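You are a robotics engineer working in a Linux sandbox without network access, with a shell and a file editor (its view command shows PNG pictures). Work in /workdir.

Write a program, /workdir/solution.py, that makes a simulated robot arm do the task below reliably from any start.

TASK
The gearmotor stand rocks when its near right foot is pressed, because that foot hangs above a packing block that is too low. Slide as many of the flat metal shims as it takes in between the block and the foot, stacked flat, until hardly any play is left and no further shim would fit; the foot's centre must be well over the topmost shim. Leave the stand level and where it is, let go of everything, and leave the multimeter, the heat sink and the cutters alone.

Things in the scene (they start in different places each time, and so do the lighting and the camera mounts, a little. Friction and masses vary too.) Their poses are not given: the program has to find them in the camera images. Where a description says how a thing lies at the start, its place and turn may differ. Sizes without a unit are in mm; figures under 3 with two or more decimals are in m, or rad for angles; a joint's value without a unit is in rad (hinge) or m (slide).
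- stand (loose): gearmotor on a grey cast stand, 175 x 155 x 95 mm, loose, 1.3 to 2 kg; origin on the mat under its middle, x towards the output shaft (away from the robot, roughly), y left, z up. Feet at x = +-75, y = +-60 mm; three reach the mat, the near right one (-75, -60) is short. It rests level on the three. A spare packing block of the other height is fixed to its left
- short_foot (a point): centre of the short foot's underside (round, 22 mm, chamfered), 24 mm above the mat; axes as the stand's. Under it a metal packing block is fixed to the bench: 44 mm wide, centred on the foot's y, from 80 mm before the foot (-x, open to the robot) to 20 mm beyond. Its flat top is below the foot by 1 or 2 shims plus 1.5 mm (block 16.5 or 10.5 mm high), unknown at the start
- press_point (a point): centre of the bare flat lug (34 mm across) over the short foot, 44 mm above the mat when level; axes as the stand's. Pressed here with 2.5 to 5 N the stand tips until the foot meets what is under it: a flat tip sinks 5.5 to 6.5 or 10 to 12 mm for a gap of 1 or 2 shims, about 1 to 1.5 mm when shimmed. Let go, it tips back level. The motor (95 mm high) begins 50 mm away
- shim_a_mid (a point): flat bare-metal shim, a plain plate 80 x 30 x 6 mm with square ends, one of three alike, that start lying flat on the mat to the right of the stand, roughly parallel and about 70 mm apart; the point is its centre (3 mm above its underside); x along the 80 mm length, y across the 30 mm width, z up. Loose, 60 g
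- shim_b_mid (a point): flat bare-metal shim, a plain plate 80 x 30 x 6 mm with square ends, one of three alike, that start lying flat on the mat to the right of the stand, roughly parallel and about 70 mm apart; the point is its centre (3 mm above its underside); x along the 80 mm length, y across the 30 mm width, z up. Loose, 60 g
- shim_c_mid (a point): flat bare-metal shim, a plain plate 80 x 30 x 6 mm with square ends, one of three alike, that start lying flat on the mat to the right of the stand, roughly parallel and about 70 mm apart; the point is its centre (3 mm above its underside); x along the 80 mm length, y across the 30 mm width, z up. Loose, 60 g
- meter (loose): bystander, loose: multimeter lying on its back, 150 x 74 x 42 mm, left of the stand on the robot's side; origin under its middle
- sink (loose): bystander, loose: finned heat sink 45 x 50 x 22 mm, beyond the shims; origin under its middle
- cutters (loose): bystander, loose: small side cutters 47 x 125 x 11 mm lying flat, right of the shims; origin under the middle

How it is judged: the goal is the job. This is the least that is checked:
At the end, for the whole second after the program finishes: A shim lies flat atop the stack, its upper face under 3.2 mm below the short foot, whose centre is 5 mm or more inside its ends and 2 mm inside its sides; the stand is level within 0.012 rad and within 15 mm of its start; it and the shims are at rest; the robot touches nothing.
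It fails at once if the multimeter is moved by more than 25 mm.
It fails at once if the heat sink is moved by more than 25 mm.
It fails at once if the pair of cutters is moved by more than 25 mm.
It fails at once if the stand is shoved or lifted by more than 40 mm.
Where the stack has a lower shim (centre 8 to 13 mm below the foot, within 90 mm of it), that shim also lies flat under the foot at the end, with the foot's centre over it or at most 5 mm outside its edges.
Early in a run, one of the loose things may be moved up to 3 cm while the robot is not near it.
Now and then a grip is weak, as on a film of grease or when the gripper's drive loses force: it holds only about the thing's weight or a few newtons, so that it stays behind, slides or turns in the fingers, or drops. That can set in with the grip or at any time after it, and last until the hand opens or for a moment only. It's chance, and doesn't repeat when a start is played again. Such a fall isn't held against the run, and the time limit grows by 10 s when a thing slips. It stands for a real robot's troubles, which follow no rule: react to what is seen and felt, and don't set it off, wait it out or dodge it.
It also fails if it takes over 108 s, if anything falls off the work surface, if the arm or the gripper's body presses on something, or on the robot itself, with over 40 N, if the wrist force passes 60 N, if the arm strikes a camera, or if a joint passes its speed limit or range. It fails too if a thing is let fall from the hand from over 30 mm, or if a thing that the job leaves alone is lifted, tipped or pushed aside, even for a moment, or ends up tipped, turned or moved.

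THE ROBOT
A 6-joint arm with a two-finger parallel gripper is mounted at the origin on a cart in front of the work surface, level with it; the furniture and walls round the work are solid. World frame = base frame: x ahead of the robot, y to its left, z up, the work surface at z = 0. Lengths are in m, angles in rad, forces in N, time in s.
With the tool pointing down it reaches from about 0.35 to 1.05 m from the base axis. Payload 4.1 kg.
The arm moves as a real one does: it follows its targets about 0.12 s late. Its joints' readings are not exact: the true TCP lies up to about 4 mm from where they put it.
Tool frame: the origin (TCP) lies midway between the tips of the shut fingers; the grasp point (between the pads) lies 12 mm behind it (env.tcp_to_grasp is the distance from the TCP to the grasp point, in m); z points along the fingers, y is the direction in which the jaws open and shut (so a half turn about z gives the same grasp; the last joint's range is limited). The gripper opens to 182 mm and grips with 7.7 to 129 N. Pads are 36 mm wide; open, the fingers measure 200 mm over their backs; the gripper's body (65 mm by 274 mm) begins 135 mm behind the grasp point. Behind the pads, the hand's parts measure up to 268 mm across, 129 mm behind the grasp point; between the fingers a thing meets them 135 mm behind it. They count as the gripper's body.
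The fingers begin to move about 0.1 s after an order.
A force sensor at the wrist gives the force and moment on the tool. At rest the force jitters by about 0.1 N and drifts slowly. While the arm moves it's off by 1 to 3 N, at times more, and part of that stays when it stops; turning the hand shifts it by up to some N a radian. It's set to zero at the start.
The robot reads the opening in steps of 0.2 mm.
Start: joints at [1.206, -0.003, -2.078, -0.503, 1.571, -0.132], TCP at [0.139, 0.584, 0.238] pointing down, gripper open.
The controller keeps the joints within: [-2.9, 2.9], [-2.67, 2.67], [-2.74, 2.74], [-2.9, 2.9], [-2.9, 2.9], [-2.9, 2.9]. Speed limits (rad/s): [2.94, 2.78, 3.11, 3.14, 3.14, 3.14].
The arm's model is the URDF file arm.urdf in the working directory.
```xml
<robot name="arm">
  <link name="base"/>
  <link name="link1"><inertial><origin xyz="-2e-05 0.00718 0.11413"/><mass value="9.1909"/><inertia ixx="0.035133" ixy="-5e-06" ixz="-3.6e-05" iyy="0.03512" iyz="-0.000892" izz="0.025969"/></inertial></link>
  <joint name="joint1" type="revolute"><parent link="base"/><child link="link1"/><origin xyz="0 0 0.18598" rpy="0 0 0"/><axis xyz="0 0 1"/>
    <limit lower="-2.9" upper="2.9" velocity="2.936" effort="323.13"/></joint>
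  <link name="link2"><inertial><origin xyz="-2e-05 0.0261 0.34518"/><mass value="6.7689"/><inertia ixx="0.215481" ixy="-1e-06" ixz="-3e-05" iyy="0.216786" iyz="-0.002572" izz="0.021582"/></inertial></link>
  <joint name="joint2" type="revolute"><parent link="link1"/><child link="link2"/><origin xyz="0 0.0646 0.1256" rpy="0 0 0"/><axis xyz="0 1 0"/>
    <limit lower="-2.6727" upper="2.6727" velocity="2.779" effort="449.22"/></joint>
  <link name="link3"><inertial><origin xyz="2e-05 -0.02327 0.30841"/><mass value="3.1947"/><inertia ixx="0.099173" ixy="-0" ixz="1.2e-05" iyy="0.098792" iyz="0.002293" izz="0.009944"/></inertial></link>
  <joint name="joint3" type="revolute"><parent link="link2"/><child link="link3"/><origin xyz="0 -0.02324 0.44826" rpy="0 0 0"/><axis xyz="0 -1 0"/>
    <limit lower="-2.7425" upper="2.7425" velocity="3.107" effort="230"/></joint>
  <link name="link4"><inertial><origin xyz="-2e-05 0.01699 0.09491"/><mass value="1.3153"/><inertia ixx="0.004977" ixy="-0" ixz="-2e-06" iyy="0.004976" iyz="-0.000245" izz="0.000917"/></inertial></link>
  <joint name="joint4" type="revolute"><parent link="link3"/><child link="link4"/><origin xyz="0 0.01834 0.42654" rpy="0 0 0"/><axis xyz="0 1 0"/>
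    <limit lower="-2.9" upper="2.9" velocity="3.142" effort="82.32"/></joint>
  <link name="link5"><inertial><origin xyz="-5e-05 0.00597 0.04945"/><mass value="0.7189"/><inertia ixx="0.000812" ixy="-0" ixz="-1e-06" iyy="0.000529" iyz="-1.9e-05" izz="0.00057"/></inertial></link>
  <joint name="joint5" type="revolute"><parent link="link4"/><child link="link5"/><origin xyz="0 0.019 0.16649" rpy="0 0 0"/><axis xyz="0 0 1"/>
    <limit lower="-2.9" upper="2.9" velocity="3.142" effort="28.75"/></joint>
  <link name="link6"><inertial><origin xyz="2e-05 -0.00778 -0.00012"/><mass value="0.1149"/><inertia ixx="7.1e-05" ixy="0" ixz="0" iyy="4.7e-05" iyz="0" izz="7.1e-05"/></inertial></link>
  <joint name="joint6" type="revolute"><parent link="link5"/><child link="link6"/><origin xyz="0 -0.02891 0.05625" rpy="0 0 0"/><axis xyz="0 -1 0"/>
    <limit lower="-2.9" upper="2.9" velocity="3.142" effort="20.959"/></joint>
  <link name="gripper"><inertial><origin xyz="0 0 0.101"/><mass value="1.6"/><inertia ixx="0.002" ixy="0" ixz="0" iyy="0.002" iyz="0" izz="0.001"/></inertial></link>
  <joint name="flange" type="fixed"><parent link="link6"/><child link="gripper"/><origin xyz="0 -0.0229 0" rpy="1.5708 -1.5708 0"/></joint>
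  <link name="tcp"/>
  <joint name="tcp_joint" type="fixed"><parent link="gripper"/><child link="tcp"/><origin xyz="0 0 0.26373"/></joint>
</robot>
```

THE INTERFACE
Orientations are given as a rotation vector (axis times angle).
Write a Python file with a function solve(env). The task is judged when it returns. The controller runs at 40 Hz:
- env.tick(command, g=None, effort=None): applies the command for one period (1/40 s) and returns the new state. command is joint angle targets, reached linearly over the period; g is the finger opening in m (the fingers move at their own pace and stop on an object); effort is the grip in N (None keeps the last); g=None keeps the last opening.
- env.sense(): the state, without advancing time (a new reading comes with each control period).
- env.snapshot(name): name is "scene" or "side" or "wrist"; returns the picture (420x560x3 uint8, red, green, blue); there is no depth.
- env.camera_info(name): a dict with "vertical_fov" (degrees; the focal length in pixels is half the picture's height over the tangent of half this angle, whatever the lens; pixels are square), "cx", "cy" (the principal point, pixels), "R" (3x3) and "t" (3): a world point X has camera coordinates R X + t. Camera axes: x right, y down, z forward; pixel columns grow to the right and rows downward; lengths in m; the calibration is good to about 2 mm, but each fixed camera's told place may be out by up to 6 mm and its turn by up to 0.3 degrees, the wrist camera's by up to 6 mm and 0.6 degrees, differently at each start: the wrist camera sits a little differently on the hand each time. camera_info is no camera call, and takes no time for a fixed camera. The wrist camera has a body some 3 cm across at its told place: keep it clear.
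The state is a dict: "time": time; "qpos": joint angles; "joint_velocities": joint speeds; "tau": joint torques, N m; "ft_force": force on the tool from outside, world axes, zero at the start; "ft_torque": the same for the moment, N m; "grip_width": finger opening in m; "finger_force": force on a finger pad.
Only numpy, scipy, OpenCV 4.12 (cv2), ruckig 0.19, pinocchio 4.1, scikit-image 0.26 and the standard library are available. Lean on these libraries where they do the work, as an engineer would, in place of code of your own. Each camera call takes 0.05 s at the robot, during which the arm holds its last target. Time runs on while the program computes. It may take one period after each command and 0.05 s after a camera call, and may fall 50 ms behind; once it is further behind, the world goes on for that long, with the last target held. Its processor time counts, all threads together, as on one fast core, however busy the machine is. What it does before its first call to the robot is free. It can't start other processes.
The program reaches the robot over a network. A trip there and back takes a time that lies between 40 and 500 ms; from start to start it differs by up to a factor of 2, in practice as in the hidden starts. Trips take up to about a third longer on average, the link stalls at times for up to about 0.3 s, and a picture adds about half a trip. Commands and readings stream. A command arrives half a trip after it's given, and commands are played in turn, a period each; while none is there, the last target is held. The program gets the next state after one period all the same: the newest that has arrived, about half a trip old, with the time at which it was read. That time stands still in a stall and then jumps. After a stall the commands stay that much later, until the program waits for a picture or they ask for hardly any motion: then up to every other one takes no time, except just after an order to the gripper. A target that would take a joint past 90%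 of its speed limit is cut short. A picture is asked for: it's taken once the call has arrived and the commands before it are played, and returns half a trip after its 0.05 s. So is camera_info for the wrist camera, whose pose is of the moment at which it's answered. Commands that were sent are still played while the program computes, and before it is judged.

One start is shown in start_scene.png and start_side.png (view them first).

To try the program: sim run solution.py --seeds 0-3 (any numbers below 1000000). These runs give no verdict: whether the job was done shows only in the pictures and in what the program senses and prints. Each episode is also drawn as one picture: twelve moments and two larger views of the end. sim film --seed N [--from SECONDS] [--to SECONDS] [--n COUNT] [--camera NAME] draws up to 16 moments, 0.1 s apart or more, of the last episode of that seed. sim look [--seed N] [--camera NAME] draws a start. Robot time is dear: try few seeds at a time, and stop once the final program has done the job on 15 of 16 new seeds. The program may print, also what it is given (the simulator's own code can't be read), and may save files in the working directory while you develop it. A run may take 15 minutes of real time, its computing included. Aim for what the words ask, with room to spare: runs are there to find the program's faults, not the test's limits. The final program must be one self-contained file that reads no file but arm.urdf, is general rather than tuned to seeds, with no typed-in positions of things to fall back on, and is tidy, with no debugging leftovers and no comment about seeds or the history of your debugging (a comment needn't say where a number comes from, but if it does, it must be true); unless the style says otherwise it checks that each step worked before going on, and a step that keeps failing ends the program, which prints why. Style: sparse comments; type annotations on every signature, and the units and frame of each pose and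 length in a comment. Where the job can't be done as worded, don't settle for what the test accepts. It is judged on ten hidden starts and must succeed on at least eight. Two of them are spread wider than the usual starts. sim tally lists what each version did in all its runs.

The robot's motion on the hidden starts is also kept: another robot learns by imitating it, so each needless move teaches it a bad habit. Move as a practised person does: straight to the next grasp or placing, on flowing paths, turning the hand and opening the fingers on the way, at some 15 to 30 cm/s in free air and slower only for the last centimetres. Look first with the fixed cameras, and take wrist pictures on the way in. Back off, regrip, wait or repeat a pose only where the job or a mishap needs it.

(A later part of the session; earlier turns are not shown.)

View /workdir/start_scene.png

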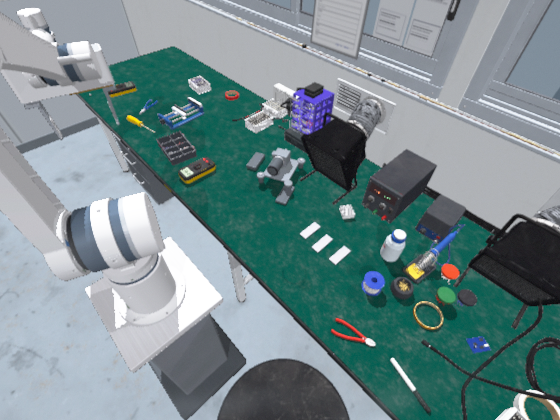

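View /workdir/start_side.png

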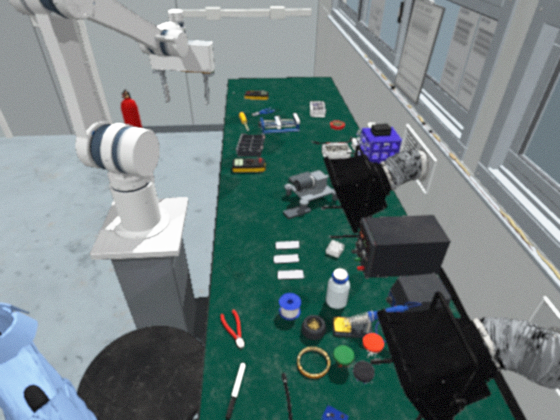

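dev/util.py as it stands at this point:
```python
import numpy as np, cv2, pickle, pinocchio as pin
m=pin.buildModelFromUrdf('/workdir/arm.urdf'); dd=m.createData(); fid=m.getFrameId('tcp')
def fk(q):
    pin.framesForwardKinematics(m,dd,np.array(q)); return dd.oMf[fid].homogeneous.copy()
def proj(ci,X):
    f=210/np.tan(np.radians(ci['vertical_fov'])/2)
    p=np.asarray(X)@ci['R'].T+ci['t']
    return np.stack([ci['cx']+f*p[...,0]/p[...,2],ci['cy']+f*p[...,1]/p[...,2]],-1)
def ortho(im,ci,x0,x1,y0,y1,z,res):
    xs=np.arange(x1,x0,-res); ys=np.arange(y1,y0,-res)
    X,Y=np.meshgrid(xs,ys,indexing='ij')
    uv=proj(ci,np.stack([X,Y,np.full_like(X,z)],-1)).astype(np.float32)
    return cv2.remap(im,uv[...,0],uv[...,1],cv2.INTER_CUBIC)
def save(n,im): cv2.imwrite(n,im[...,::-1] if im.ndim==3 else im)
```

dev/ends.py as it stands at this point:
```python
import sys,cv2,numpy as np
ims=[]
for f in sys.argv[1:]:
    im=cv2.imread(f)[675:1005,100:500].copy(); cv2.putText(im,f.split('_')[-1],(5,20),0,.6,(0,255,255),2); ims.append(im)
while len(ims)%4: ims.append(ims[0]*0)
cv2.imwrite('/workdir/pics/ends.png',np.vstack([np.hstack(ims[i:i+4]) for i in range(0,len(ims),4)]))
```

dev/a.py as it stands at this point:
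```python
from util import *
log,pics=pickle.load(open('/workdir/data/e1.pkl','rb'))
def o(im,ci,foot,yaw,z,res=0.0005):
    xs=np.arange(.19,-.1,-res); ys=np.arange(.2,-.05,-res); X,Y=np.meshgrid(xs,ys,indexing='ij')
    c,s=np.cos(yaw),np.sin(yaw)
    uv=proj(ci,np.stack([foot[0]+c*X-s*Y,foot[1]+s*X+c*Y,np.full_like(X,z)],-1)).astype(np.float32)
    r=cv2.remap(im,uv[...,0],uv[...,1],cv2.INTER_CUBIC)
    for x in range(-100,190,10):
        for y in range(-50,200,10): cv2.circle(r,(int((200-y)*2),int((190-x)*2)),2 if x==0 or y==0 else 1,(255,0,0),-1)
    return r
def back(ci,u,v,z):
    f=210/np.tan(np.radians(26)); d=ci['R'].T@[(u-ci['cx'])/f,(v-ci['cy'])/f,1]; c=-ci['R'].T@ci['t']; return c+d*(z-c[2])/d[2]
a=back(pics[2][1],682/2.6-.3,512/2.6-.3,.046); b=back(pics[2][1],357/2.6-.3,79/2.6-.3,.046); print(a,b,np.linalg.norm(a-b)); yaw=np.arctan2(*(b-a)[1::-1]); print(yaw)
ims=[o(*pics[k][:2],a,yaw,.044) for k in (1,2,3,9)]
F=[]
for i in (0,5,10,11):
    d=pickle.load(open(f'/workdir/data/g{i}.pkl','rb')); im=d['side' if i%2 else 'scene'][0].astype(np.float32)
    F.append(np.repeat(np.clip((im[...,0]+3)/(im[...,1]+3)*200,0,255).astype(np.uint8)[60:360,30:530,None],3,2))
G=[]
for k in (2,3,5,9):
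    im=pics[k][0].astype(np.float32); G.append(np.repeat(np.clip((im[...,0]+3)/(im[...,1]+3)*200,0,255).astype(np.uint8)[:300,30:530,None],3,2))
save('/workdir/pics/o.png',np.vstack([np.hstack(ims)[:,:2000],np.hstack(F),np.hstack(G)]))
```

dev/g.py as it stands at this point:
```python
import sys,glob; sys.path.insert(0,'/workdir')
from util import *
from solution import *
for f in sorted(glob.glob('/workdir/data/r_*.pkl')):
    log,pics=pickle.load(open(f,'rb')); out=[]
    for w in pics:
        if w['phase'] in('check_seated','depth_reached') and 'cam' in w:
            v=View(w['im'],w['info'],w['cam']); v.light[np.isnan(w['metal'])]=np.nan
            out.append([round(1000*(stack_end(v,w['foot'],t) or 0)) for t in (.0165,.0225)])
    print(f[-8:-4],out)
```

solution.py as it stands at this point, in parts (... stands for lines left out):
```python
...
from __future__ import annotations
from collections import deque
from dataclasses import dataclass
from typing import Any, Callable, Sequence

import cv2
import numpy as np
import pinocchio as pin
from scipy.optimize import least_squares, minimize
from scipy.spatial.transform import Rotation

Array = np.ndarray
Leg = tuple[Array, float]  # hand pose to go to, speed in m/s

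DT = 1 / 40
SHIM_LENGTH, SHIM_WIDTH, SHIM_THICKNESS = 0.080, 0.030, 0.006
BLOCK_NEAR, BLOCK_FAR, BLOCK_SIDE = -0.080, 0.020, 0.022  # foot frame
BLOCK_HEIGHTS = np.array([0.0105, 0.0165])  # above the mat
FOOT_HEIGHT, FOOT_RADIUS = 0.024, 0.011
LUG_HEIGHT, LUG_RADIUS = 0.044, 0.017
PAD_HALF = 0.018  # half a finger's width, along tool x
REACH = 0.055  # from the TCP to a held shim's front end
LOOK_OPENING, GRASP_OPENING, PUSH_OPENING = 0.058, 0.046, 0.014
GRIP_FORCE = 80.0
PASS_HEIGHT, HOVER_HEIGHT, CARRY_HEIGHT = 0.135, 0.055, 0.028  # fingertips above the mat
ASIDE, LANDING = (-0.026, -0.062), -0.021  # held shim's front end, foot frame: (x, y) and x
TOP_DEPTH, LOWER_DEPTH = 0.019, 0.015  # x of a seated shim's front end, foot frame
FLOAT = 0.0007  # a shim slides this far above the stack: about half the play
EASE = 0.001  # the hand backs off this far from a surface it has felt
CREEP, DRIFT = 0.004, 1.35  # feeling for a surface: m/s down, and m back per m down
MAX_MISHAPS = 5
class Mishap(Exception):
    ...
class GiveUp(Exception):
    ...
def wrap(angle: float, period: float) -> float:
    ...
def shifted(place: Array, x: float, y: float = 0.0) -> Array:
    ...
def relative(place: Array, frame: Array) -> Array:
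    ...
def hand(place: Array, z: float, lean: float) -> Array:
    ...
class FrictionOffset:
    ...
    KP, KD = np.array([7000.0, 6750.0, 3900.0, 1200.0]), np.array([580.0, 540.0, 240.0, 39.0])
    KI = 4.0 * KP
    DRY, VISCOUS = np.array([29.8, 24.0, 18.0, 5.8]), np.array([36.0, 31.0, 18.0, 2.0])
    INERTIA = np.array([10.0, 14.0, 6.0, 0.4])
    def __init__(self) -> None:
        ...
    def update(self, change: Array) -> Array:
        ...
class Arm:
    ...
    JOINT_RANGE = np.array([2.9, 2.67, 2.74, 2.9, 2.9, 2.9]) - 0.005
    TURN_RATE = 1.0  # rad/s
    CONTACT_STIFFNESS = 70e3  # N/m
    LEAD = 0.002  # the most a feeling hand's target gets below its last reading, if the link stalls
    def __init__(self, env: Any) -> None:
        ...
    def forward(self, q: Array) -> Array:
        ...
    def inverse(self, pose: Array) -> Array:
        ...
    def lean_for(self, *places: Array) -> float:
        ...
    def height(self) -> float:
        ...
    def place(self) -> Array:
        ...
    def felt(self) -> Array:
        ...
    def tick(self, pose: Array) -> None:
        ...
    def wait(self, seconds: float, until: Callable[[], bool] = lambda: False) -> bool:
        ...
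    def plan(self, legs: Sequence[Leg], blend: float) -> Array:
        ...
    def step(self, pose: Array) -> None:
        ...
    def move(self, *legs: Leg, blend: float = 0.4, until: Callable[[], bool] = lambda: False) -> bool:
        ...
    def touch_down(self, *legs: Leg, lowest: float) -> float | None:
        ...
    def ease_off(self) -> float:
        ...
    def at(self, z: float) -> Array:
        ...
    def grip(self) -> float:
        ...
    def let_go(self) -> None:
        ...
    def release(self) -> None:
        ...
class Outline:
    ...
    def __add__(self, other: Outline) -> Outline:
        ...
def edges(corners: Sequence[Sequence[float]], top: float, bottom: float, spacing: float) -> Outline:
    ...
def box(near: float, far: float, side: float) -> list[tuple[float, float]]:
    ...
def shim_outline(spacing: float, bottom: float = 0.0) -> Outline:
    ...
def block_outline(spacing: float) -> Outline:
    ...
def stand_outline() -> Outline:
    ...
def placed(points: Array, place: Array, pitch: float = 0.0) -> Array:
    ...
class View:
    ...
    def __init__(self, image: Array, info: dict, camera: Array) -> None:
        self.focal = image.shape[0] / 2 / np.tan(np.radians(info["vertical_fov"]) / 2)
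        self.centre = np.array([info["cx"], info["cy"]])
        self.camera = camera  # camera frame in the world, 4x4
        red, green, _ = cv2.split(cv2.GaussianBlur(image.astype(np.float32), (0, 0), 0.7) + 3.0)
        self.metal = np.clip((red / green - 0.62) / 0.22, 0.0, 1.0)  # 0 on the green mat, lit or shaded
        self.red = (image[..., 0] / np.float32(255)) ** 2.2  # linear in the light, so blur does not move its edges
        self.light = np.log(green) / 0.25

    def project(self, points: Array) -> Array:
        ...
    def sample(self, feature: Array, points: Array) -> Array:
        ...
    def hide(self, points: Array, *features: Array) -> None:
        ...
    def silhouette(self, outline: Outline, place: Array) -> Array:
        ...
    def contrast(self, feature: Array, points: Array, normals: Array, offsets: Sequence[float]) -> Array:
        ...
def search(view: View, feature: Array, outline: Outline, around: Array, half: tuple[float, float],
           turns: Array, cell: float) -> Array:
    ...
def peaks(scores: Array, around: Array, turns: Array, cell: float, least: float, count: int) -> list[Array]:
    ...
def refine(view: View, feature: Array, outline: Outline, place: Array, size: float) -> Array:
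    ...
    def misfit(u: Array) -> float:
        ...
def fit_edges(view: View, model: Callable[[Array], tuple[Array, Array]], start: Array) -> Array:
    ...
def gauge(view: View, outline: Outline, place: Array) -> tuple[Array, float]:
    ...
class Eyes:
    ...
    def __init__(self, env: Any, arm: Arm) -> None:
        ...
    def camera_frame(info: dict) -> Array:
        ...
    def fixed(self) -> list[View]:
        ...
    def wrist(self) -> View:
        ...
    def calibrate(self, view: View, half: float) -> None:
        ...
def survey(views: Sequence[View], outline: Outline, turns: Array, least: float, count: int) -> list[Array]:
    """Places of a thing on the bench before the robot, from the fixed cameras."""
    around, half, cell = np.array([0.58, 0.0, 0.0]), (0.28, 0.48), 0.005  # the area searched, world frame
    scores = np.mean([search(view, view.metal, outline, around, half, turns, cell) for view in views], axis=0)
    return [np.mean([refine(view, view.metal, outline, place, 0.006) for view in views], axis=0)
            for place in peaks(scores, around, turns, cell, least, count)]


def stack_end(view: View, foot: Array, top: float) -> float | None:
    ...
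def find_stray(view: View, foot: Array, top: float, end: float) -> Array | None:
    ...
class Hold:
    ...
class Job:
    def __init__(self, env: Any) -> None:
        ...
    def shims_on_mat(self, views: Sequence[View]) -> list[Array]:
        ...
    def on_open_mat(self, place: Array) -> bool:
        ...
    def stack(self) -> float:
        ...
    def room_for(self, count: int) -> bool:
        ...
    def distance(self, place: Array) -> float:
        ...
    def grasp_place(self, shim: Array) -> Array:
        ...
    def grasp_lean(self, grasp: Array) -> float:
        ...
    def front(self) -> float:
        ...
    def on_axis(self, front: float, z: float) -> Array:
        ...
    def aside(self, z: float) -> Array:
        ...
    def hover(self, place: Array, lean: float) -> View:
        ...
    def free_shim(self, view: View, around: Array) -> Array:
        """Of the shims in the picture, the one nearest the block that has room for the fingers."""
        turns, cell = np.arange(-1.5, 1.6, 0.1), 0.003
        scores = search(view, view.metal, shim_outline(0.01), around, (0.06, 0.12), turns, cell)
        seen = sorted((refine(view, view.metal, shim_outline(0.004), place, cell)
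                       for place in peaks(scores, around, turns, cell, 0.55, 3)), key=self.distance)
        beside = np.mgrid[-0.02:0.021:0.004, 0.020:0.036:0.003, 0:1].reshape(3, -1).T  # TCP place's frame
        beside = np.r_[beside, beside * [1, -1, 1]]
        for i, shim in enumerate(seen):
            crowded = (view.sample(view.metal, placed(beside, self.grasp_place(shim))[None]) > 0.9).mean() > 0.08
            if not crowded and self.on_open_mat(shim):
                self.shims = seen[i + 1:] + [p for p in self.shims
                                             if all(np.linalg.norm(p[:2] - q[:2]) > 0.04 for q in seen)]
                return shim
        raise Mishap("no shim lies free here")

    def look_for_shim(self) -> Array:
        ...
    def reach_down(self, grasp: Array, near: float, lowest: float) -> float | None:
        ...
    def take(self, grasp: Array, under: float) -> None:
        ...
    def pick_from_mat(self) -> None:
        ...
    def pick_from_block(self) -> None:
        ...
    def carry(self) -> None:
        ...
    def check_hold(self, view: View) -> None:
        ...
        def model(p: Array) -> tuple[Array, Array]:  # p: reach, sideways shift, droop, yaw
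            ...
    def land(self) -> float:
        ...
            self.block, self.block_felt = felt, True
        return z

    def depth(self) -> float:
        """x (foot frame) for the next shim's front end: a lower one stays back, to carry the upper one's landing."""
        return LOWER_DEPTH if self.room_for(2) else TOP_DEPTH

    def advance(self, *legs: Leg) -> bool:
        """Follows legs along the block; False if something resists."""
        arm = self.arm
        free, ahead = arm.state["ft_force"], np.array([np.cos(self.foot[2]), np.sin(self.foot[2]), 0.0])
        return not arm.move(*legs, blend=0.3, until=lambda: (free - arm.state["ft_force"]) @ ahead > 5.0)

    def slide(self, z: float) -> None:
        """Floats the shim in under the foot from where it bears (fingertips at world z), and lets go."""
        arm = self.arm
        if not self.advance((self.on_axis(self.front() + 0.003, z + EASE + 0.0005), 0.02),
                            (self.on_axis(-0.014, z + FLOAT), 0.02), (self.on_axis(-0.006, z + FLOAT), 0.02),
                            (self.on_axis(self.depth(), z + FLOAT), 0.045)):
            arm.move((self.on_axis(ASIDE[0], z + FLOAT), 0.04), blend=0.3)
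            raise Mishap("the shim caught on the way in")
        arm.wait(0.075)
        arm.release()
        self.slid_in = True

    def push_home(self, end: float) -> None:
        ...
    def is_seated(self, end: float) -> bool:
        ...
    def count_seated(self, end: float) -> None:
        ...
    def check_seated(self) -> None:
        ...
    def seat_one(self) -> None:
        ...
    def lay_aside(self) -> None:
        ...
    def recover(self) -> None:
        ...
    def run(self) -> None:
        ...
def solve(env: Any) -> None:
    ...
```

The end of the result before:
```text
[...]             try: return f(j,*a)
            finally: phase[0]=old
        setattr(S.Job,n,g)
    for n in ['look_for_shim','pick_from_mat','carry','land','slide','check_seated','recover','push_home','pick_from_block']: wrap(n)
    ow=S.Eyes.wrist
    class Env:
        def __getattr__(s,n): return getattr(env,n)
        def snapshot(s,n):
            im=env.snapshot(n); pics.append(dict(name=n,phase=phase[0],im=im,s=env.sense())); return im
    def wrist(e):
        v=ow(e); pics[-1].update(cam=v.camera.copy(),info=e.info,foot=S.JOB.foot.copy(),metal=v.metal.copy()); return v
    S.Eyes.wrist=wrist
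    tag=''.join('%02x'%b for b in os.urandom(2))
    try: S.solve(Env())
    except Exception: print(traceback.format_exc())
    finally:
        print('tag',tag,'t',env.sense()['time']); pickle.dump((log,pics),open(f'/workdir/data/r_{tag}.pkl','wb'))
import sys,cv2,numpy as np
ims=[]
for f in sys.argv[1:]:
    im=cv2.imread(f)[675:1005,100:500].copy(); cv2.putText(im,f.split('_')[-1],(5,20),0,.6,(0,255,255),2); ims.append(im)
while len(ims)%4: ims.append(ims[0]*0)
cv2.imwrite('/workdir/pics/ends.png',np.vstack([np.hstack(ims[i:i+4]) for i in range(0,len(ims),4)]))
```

```bash
cd /workdir && cp solution.py dev/v_prev.py && python - <<'E'
s=open('solution.py').read()
s=s.replace("""        self.metal = np.clip((red / green - 0.62) / 0.22, 0.0, 1.0)  # 0 on the green mat, lit or shaded
""","""        grey = np.minimum((red / green - 0.68) / 0.18, (38.0 + red - green) / 14.0)
        self.metal = np.clip(grey, 0.0, 1.0)  # 0 on the green mat, be it lit, shaded or glaring
""")
s=s.replace("""    scores = np.mean([search(view, view.metal, outline, around, half, turns, cell) for view in views], axis=0)
""","""    exact = np.array([search(view, view.metal, outline, around, half, turns, cell) for view in views])
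    loose = maximum_filter(exact, (1, 1, 3, 3))  # the cameras may disagree by a cell or two
    scores = (0.8 * loose + 0.2 * exact).mean(axis=0)
""")
s=s.replace("from scipy.optimize","from scipy.ndimage import maximum_filter\nfrom scipy.optimize")
open('solution.py','w').write(s)
E
cat > dev/t2.py <<'E'
import sys,time; sys.path.insert(0,'/workdir')
from util import *
from solution import *
np.set_printoptions(precision=2,suppress=True,linewidth=220)
def top(sc,n,cell):
    b=sc.max(0).copy(); r=[]
    for k in range(n):
        i,j=np.unravel_index(b.argmax(),b.shape); r.append(b.max()); cv2.circle(b,(int(j),int(i)),round(.028/cell),0,-1)
    return np.array(r)
ims=[]
for i in range(13):
    d=pickle.load(open(f'/workdir/data/g{i}.pkl','rb'))
    V=[View(d[c][0],d[c][1],Eyes.camera_frame(d[c][1])) for c in ('scene','side')]; ar=np.array([.58,0,0]); o=''
    for ol,tu,n in ((shim_outline(.01),np.arange(-1.5,1.6,.15),6),(stand_outline(),np.arange(-1.2,1.21,.1),3)):
        e=np.array([search(v,v.metal,ol,ar,(.28,.48),tu,.005) for v in V]); t=time.process_time()
        l=maximum_filter(e,(1,1,3,3)); t=time.process_time()-t
        o+=str(top(e.mean(0),n,.005))+str(top((.8*l+.2*e).mean(0),n,.005))
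    f=survey(V,stand_outline(),np.arange(-1.2,1.21,0.1),0.3,1)[0]
    sh=survey(V,shim_outline(0.01),np.arange(-1.5,1.6,0.15),0.55,6)
    print(i,o,'%.3f'%t,[tuple(np.round(relative(s,f)[:2]*1000).astype(int).tolist()) for s in sh])
E
cd dev && python t2.py
```

```text
0 [0.86 0.83 0.82 0.53 0.51 0.45][0.92 0.88 0.87 0.53 0.51 0.49][0.68 0.32 0.31][0.75 0.36 0.35] 0.022 [(-5, -381), (2, -313), (19, -244)]
1 [0.89 0.88 0.85 0.65 0.48 0.47][0.89 0.88 0.86 0.65 0.49 0.48][0.79 0.38 0.34][0.81 0.39 0.39] 0.025 [(-232, -343), (-136, -239), (-186, -290), (-505, -475)]
2 [0.83 0.81 0.81 0.5  0.46 0.45][0.87 0.85 0.85 0.52 0.5  0.48][0.8  0.37 0.32][0.84 0.38 0.36] 0.015 [(136, -304), (69, -184), (107, -243)]
3 [0.79 0.78 0.76 0.52 0.5  0.46][0.87 0.84 0.81 0.54 0.5  0.49][0.6  0.34 0.33][0.76 0.34 0.33] 0.015 [(-91, -255), (-75, -184), (-55, -119)]
4 [0.88 0.83 0.82 0.52 0.51 0.5 ][0.9  0.89 0.87 0.52 0.51 0.51][0.76 0.32 0.31][0.81 0.38 0.33] 0.015 [(-104, -468), (-96, -401), (-96, -328)]
5 [0.82 0.81 0.8  0.53 0.49 0.47][0.84 0.84 0.82 0.57 0.51 0.51][0.74 0.39 0.35][0.75 0.4  0.36] 0.016 [(-116, -381), (-82, -317), (-73, -244), (-272, -674)]
6 [0.96 0.93 0.89 0.58 0.55 0.48][0.96 0.94 0.9  0.58 0.57 0.49][0.85 0.47 0.38][0.85 0.5  0.4 ] 0.021 [(70, -395), (29, -261), (59, -324), (115, -618), (320, -250)]
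7 [0.83 0.8  0.76 0.52 0.51 0.47][0.83 0.82 0.78 0.54 0.51 0.49][0.73 0.38 0.35][0.76 0.41 0.37] 0.016 [(125, -219), (132, -294), (118, -152)]
8 [0.78 0.76 0.75 0.51 0.45 0.45][0.9  0.89 0.88 0.55 0.53 0.52][0.62 0.33 0.31][0.72 0.36 0.34] 0.016 [(76, -383), (51, -448), (87, -311)]
9 [0.92 0.91 0.91 0.5  0.48 0.45][0.95 0.94 0.94 0.5  0.49 0.48][0.78 0.36 0.34][0.82 0.38 0.37] 0.016 [(-267, -322), (-303, -378), (-232, -260)]
10 [0.84 0.81 0.8  0.61 0.45 0.45][0.85 0.85 0.82 0.63 0.47 0.47][0.79 0.36 0.35][0.81 0.37 0.37] 0.016 [(234, -361), (214, -294), (189, -226), (134, -653)]
11 [0.75 0.75 0.73 0.52 0.49 0.48][0.83 0.78 0.78 0.53 0.52 0.52][0.73 0.33 0.31][0.77 0.34 0.34] 0.017 [(120, -273), (108, -133), (118, -201)]
12 [0.55 0.54 0.53 0.45 0.44 0.42][0.77 0.71 0.68 0.53 0.46 0.44][0.57 0.38 0.36][0.67 0.45 0.34] 0.016 [(-189, -424), (-149, -367), (-129, -296)]
```

```bash
cd /workdir && python - <<'E'
s=open('solution.py').read()
s=s.replace("peaks(scores, around, turns, cell, 0.55, 3))","peaks(scores, around, turns, cell, 0.6, 3))")
old=s[s.index("    def advance(self"):s.index("    def slide(self")]
new='''    def advance(self, *legs: Leg) -> bool:
        """Follows legs along the block; False if something resists. Short of the foot, rubbing is harmless."""
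        arm = self.arm
        free, ahead = arm.state["ft_force"], np.array([np.cos(self.foot[2]), np.sin(self.foot[2]), 0.0])

        def resisted() -> bool:
            short = arm.holding and relative(arm.place(), self.foot)[0] + self.hold.reach < -FOOT_RADIUS - 0.003
            return (free - arm.state["ft_force"]) @ ahead > (15.0 if short else 5.0)

        return not arm.move(*legs, blend=0.3, until=resisted)

'''
s=s.replace(old,new)
open('solution.py','w').write(s)
E
cd dev && cat > t3.py <<'E'
import sys,glob; sys.path.insert(0,'/workdir')
from util import *
from solution import *
np.set_printoptions(precision=3,suppress=True,linewidth=220)
# new metal feature: body row, finger calibration, crowded test on recorded wrist pictures
import importlib.util
sp=importlib.util.spec_from_file_location('old','v_prev.py'); old=importlib.util.module_from_spec(sp); sys.modules['old']=old; sp.loader.exec_module(old)
for f in sorted(glob.glob('/workdir/data/r_*.pkl')):
    log,pics=pickle.load(open(f,'rb')); o=''
    for w in [p for p in pics if 'cam' in p][:3]:
        r=[]
        for Vw in (old.View,View):
            v=Vw(w['im'],w['info'],w['cam']); m=v.metal[240:].mean(axis=1)
            r.append(240+int(np.argmax(m>0.9)))
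        o+=f" {w['phase'][:5]} {r} {m.max():.2f}"
    w=[p for p in pics if 'cam' in p][0]
    told=np.linalg.inv(fk(w['s']['qpos']))@w['cam']
    for M in (old,sys.modules['solution']):
        e=M.Eyes.__new__(M.Eyes); e.shift=np.zeros(3); e.shift_quality=.0
        e.calibrate(M.View(w['im'],w['info'],told),w['s']['grip_width']/2); o+=f' {e.shift[:2]} {e.shift_quality:.2f}'
    print(f[-8:-4],o)
E
python t3.py
```

```text
1568  look_ [301, 302] 1.00 carry [301, 301] 1.00 check [301, 302] 1.00 [0. 0.] 0.74 [0. 0.] 0.80
2423  look_ [265, 266] 1.00 carry [264, 264] 1.00 check [265, 265] 1.00 [0. 0.] 0.76 [0. 0.] 0.83
268e  look_ [290, 290] 1.00 carry [291, 291] 1.00 check [291, 291] 1.00 [0. 0.] 0.88 [0. 0.] 0.90
31c5  look_ [295, 296] 1.00 carry [295, 295] 1.00 check [295, 296] 1.00 [0. 0.] 0.65 [0. 0.] 0.72
4e34  look_ [274, 274] 1.00 carry [273, 273] 1.00 check [272, 272] 1.00 [0. 0.] 0.62 [0. 0.] 0.67
4eb7  look_ [290, 290] 1.00 carry [291, 291] 1.00 check [291, 291] 1.00 [0. 0.] 0.87 [0. 0.] 0.90
4ec8  look_ [291, 292] 1.00 carry [292, 292] 1.00 check [292, 292] 1.00 [0. 0.] 0.62 [0. 0.] 0.72
898f  look_ [290, 290] 1.00 carry [291, 291] 1.00 check [291, 291] 1.00 [0. 0.] 0.88 [0. 0.] 0.90
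97c2  look_ [291, 292] 1.00 look_ [292, 292] 1.00 carry [292, 292] 1.00 [0. 0.] 0.62 [0. 0.] 0.71
9c33  look_ [290, 290] 1.00 carry [291, 291] 1.00 look_ [290, 290] 1.00 [0. 0.] 0.88 [0. 0.] 0.91
a05a  look_ [274, 274] 1.00 carry [273, 273] 1.00 recov [272, 272] 1.00 [0. 0.] 0.62 [0. 0.] 0.67
ad57  look_ [301, 301] 1.00 carry [302, 302] 1.00 check [292, 302] 1.00 [0. 0.] 0.47 [ 0.    -0.001] 0.61
b68e  look_ [295, 296] 1.00 carry [295, 295] 1.00 check [295, 296] 1.00 [0. 0.] 0.65 [0. 0.] 0.72
b69c  look_ [296, 296] 1.00 look_ [296, 296] 1.00 carry [296, 296] 1.00 [0. 0.] 0.75 [0. 0.] 0.84
cedf  look_ [274, 274] 1.00 carry [272, 272] 1.00 check [272, 272] 1.00 [0. 0.] 0.63 [0. 0.] 0.67
d0c3  look_ [295, 296] 1.00 carry [295, 295] 1.00 check [295, 296] 1.00 [0. 0.] 0.82 [0. 0.] 0.83
d2a3  look_ [296, 296] 1.00 carry [298, 298] 1.00 check [296, 296] 1.00 [0. 0.] 0.86 [0. 0.] 0.90
d401  look_ [304, 304] 1.00 carry [305, 306] 1.00 depth [303, 303] 1.00 [0. 0.] 0.75 [ 0.    -0.001] 0.81
debb  look_ [290, 290] 1.00 look_ [290, 290] 1.00 carry [290, 291] 1.00 [0. 0.] 0.82 [0.001 0.   ] 0.84
e639  look_ [304, 304] 1.00 look_ [304, 304] 1.00 carry [303, 303] 1.00 [0. 0.] 0.85 [0. 0.] 0.88
eec1  look_ [298, 298] 1.00 carry [298, 299] 1.00 depth [298, 298] 1.00 [0. 0.] 0.63 [0. 0.] 0.73
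```

```bash
cd /workdir && sim run solution.py --seeds 200-207 2>&1 | tail -60
```

```text
seed 200: ran (15.75 s, 0.07 s of it while the program computed)
  peaks (forces smoothed over 0.04 s; joint_speed as a share of its limit): {'wrist_N': 12.09, 'joint_speed': 0.21}
  printed:
    1 shim(s) seated; 1.5 mm of play is left
seed 201: ran (30.29 s, 0.17 s of it while the program computed)
  peaks (forces smoothed over 0.04 s; joint_speed as a share of its limit): {'wrist_N': 16.73, 'joint_speed': 0.21}
  printed:
    2 shim(s) seated; 1.5 mm of play is left
seed 202: ran (28.21 s, 0.09 s of it while the program computed)
  peaks (forces smoothed over 0.04 s; joint_speed as a share of its limit): {'wrist_N': 16.36, 'joint_speed': 0.28}
  printed:
    2 shim(s) seated; 1.5 mm of play is left
seed 203: ran (27.29 s, 0.15 s of it while the program computed)
  peaks (forces smoothed over 0.04 s; joint_speed as a share of its limit): {'wrist_N': 11.76, 'joint_speed': 0.21}
  printed:
    2 shim(s) seated; 1.5 mm of play is left
seed 204: ran (16.47 s, 0.09 s of it while the program computed)
  peaks (forces smoothed over 0.04 s; joint_speed as a share of its limit): {'wrist_N': 9.45, 'joint_speed': 0.2}
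  printed:
    1 shim(s) seated; 1.5 mm of play is left
seed 205: ran (14.32 s, 0.13 s of it while the program computed)
  peaks (forces smoothed over 0.04 s; joint_speed as a share of its limit): {'wrist_N': 9.63, 'joint_speed': 0.28}
  printed:
    1 shim(s) seated; 1.5 mm of play is left
seed 206: ran (30.04 s, 0.12 s of it while the program computed)
  peaks (forces smoothed over 0.04 s; joint_speed as a share of its limit): {'wrist_N': 14.81, 'joint_speed': 0.35}
  printed:
    2 shim(s) seated; 1.5 mm of play is left
seed 207: ran (28.67 s, 0.14 s of it while the program computed)
  peaks (forces smoothed over 0.04 s; joint_speed as a share of its limit): {'wrist_N': 17.03, 'joint_speed': 0.22}
  printed:
    2 shim(s) seated; 1.5 mm of play is left
seed 200 drawn, picture: /workdir/pics/film_56_200.png
seed 201 drawn, picture: /workdir/pics/film_56_201.png
seed 202 drawn, picture: /workdir/pics/film_56_202.png
seed 203 drawn, picture: /workdir/pics/film_56_203.png
seed 204 drawn, picture: /workdir/pics/film_56_204.png
seed 205 drawn, picture: /workdir/pics/film_56_205.png
seed 206 drawn, picture: /workdir/pics/film_56_206.png
seed 207 drawn, picture: /workdir/pics/film_56_207.png
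8 run
```

```bash
cd /workdir && sim run solution.py --seeds 208-215 2>&1 | tail -60
```

View /workdir/pics/film_56_206.png

```text
seed 208: ran (30.21 s, 0.12 s of it while the program computed)
  peaks (forces smoothed over 0.04 s; joint_speed as a share of its limit): {'wrist_N': 19.5, 'joint_speed': 0.19}
  printed:
    2 shim(s) seated; 1.5 mm of play is left
seed 209: ran (14.97 s, 0.23 s of it while the program computed)
  peaks (forces smoothed over 0.04 s; joint_speed as a share of its limit): {'wrist_N': 9.27, 'joint_speed': 0.2}
  printed:
    1 shim(s) seated; 1.5 mm of play is left
seed 210: ran (27.42 s, 0.06 s of it while the program computed)
  peaks (forces smoothed over 0.04 s; joint_speed as a share of its limit): {'wrist_N': 16.81, 'joint_speed': 0.24}
  printed:
    2 shim(s) seated; 1.5 mm of play is left
seed 211: ran (16.48 s, 0.11 s of it while the program computed)
  peaks (forces smoothed over 0.04 s; joint_speed as a share of its limit): {'wrist_N': 11.61, 'joint_speed': 0.18}
  printed:
    1 shim(s) seated; 1.5 mm of play is left
seed 212: ran (32.81 s)
  peaks (forces smoothed over 0.04 s; joint_speed as a share of its limit): {'wrist_N': 14.44, 'joint_speed': 0.28}
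  printed:
    mishap: the shim slipped out of the fingers
    2 shim(s) seated; 1.5 mm of play is left
seed 213: ran (15.05 s, 0.11 s of it while the program computed)
  peaks (forces smoothed over 0.04 s; joint_speed as a share of its limit): {'wrist_N': 22.46, 'joint_speed': 0.23}
  printed:
    1 shim(s) seated; 1.5 mm of play is left
seed 214: ran (18.04 s, 0.1 s of it while the program computed)
  peaks (forces smoothed over 0.04 s; joint_speed as a share of its limit): {'wrist_N': 24.43, 'joint_speed': 0.21}
  printed:
    1 shim(s) seated; 1.5 mm of play is left
seed 215: ran (16.65 s, 0.12 s of it while the program computed)
  peaks (forces smoothed over 0.04 s; joint_speed as a share of its limit): {'wrist_N': 14.71, 'joint_speed': 0.29}
  printed:
    mishap: the shim stayed behind on the stack
    1 shim(s) seated; 1.5 mm of play is left
seed 208 drawn, picture: /workdir/pics/film_64_208.png
seed 209 drawn, picture: /workdir/pics/film_64_209.png
seed 210 drawn, picture: /workdir/pics/film_64_210.png
seed 211 drawn, picture: /workdir/pics/film_64_211.png
seed 212 drawn, picture: /workdir/pics/film_64_212.png
seed 213 drawn, picture: /workdir/pics/film_64_213.png
seed 214 drawn, picture: /workdir/pics/film_64_214.png
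seed 215 drawn, picture: /workdir/pics/film_64_215.png
8 run
```

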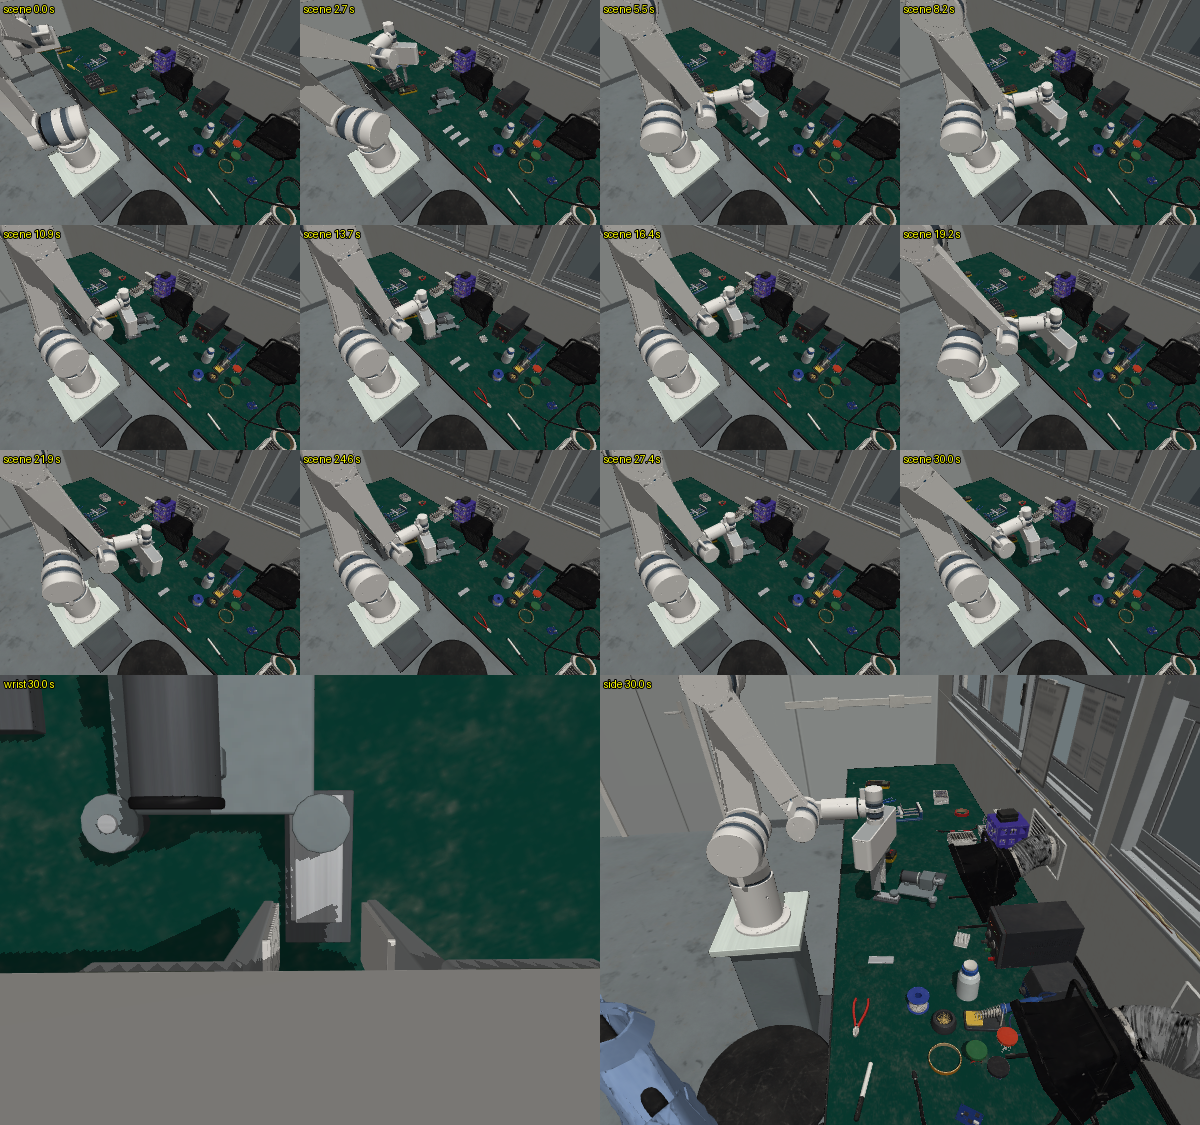

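```bash
cd /workdir && python dev/ends.py pics/film_56_20*.png pics/film_64_2*.png; sim film --seed 215 --from 11 --to 16.6 --n 16 --camera wrist; sim film --seed 212 --from 5 --to 32 --n 16 --camera wrist; sim tally
```

View /workdir/pics/ends.png

```text
picture: /workdir/pics/part_3_215.png
picture: /workdir/pics/part_4_212.png
versions 1-4: 15 runs
version 5, dev/exp2.py: 1 runs, on seeds 0; peak wrist force 2 N, highest fall 0 mm, largest shift of a thing to be left alone 0 mm
version 6, dev/rec.py: 2 runs, on seeds 0-1; peak wrist force 55 N, highest fall 0 mm, largest shift of a thing to be left alone 0 mm
version 7, dev/rec.py: 8 runs, on seeds 2-5; peak wrist force 62 N, highest fall 0 mm, largest shift of a thing to be left alone 0 mm
version 8, dev/injA.py: 1 runs, on seeds 4; peak wrist force 63 N, highest fall 13 mm, largest shift of a thing to be left alone 0 mm
version 9, dev/injB.py: 1 runs, on seeds 3; peak wrist force 26 N, highest fall 2 mm, largest shift of a thing to be left alone 0 mm
version 10, dev/injA.py: 1 runs, on seeds 4; peak wrist force 15 N, highest fall 2 mm, largest shift of a thing to be left alone 0 mm
version 11, dev/injB.py: 1 runs, on seeds 3; peak wrist force 14 N, highest fall 4 mm, largest shift of a thing to be left alone 0 mm
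version 12, dev/rec.py: 8 runs, on seeds 6-11,103-104; peak wrist force 20 N, highest fall 0 mm, largest shift of a thing to be left alone 0 mm
version 13, dev/injB.py: 1 runs, on seeds 9; peak wrist force 13 N, highest fall 12 mm, largest shift of a thing to be left alone 0 mm
version 14, dev/injA.py: 1 runs, on seeds 10; peak wrist force 38 N, highest fall 2 mm, largest shift of a thing to be left alone 0 mm
version 15, solution.py: 8 runs, on seeds 100-107; peak wrist force 16 N, highest fall 1 mm, largest shift of a thing to be left alone 0 mm
version 16, solution.py as it stands: 16 runs, on seeds 200-215; peak wrist force 24 N, highest fall 3 mm, largest shift of a thing to be left alone 0 mm
```

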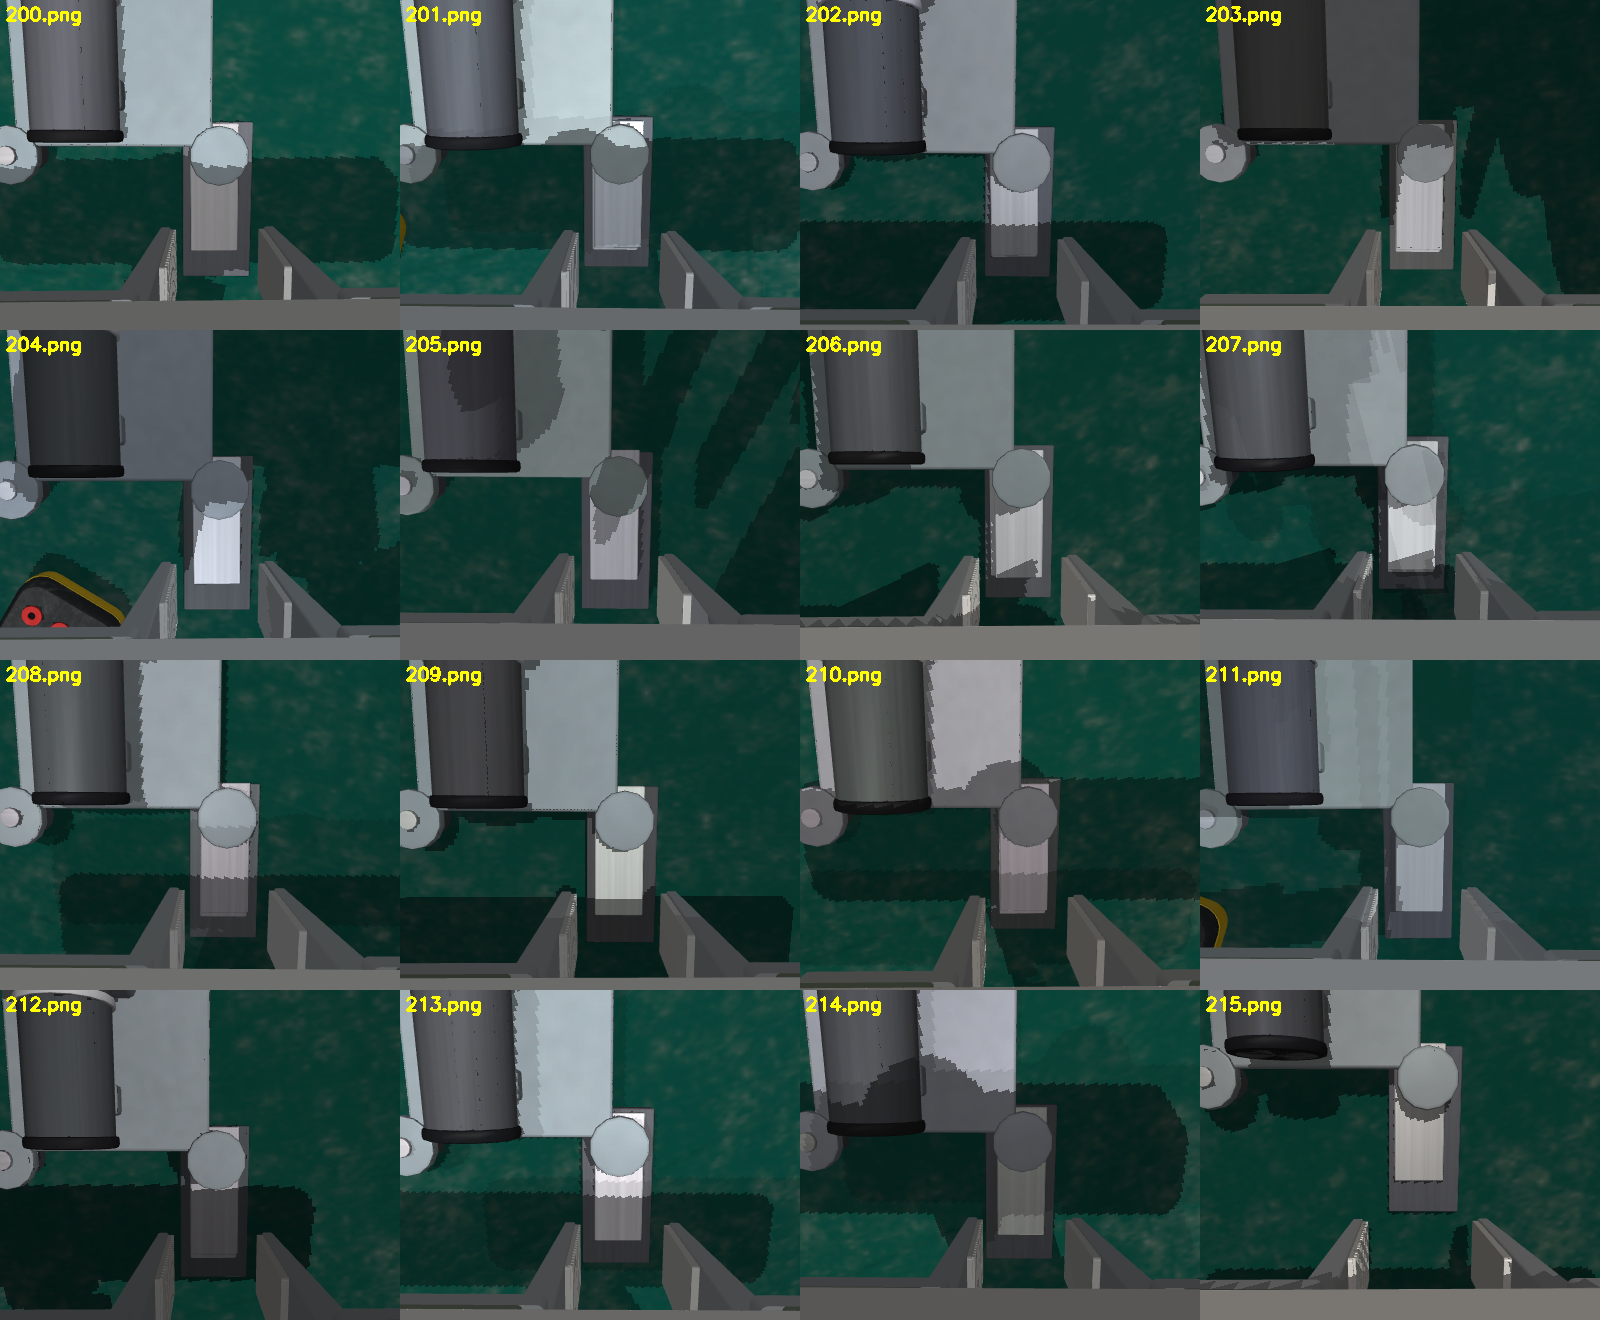

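View /workdir/pics/part_3_215.png

View /workdir/pics/part_4_212.png

```bash
cd /workdir && awk 'length>120' solution.py; grep -n -i "seed\|DBG\|open(" solution.py; python -c "import ast;ast.parse(open('solution.py').read())"; sim tally --help 2>&1 | head
```

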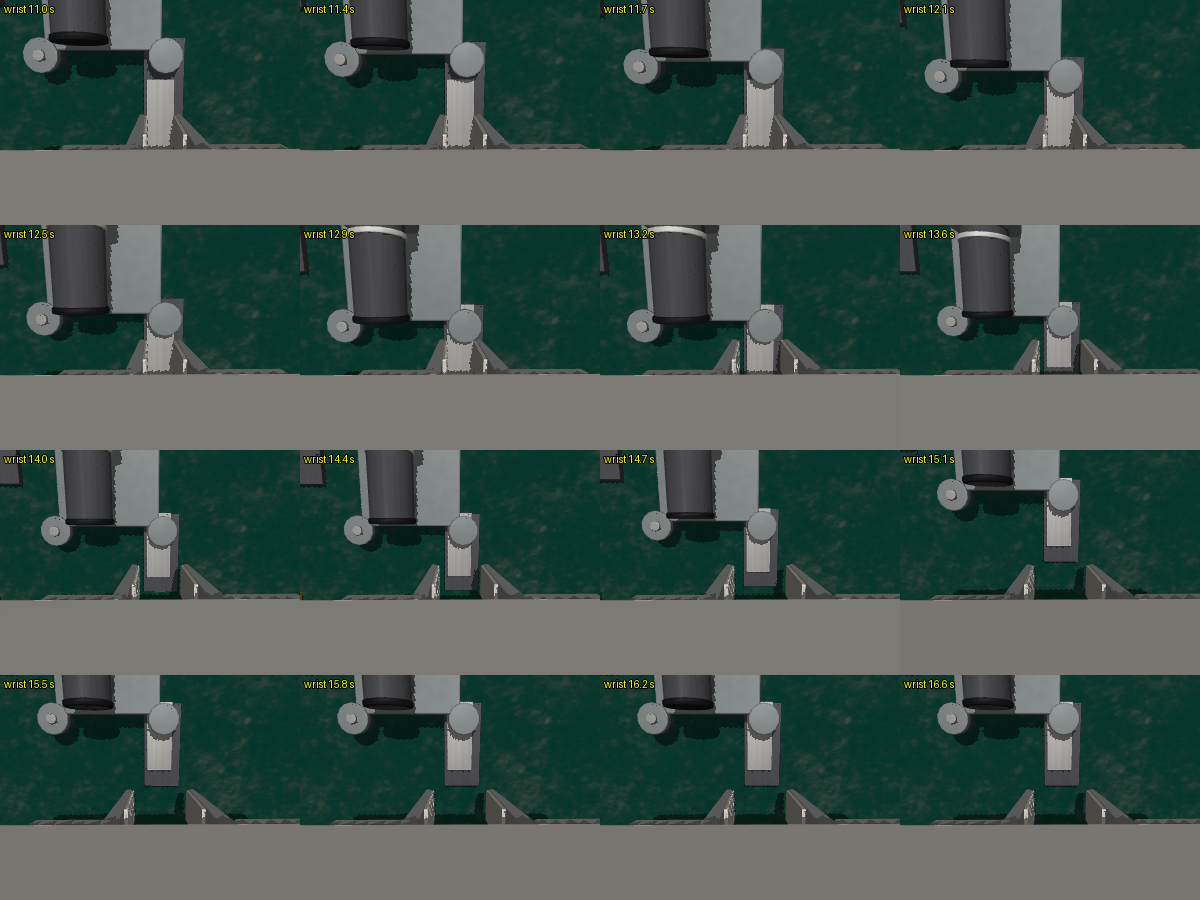

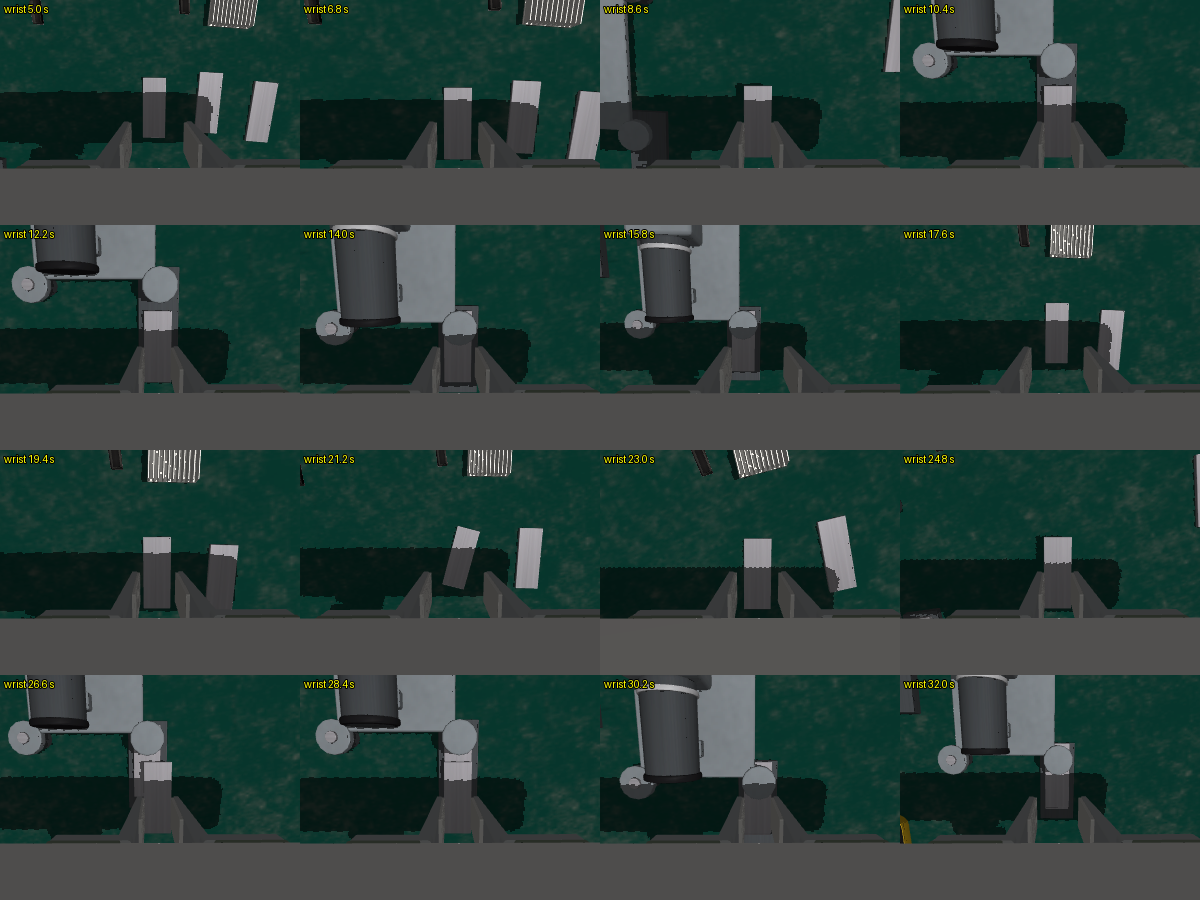

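```text
usage: sim tally [-h] [program]

positional arguments:
  program

options:
  -h, --help  show this help message and exit
```

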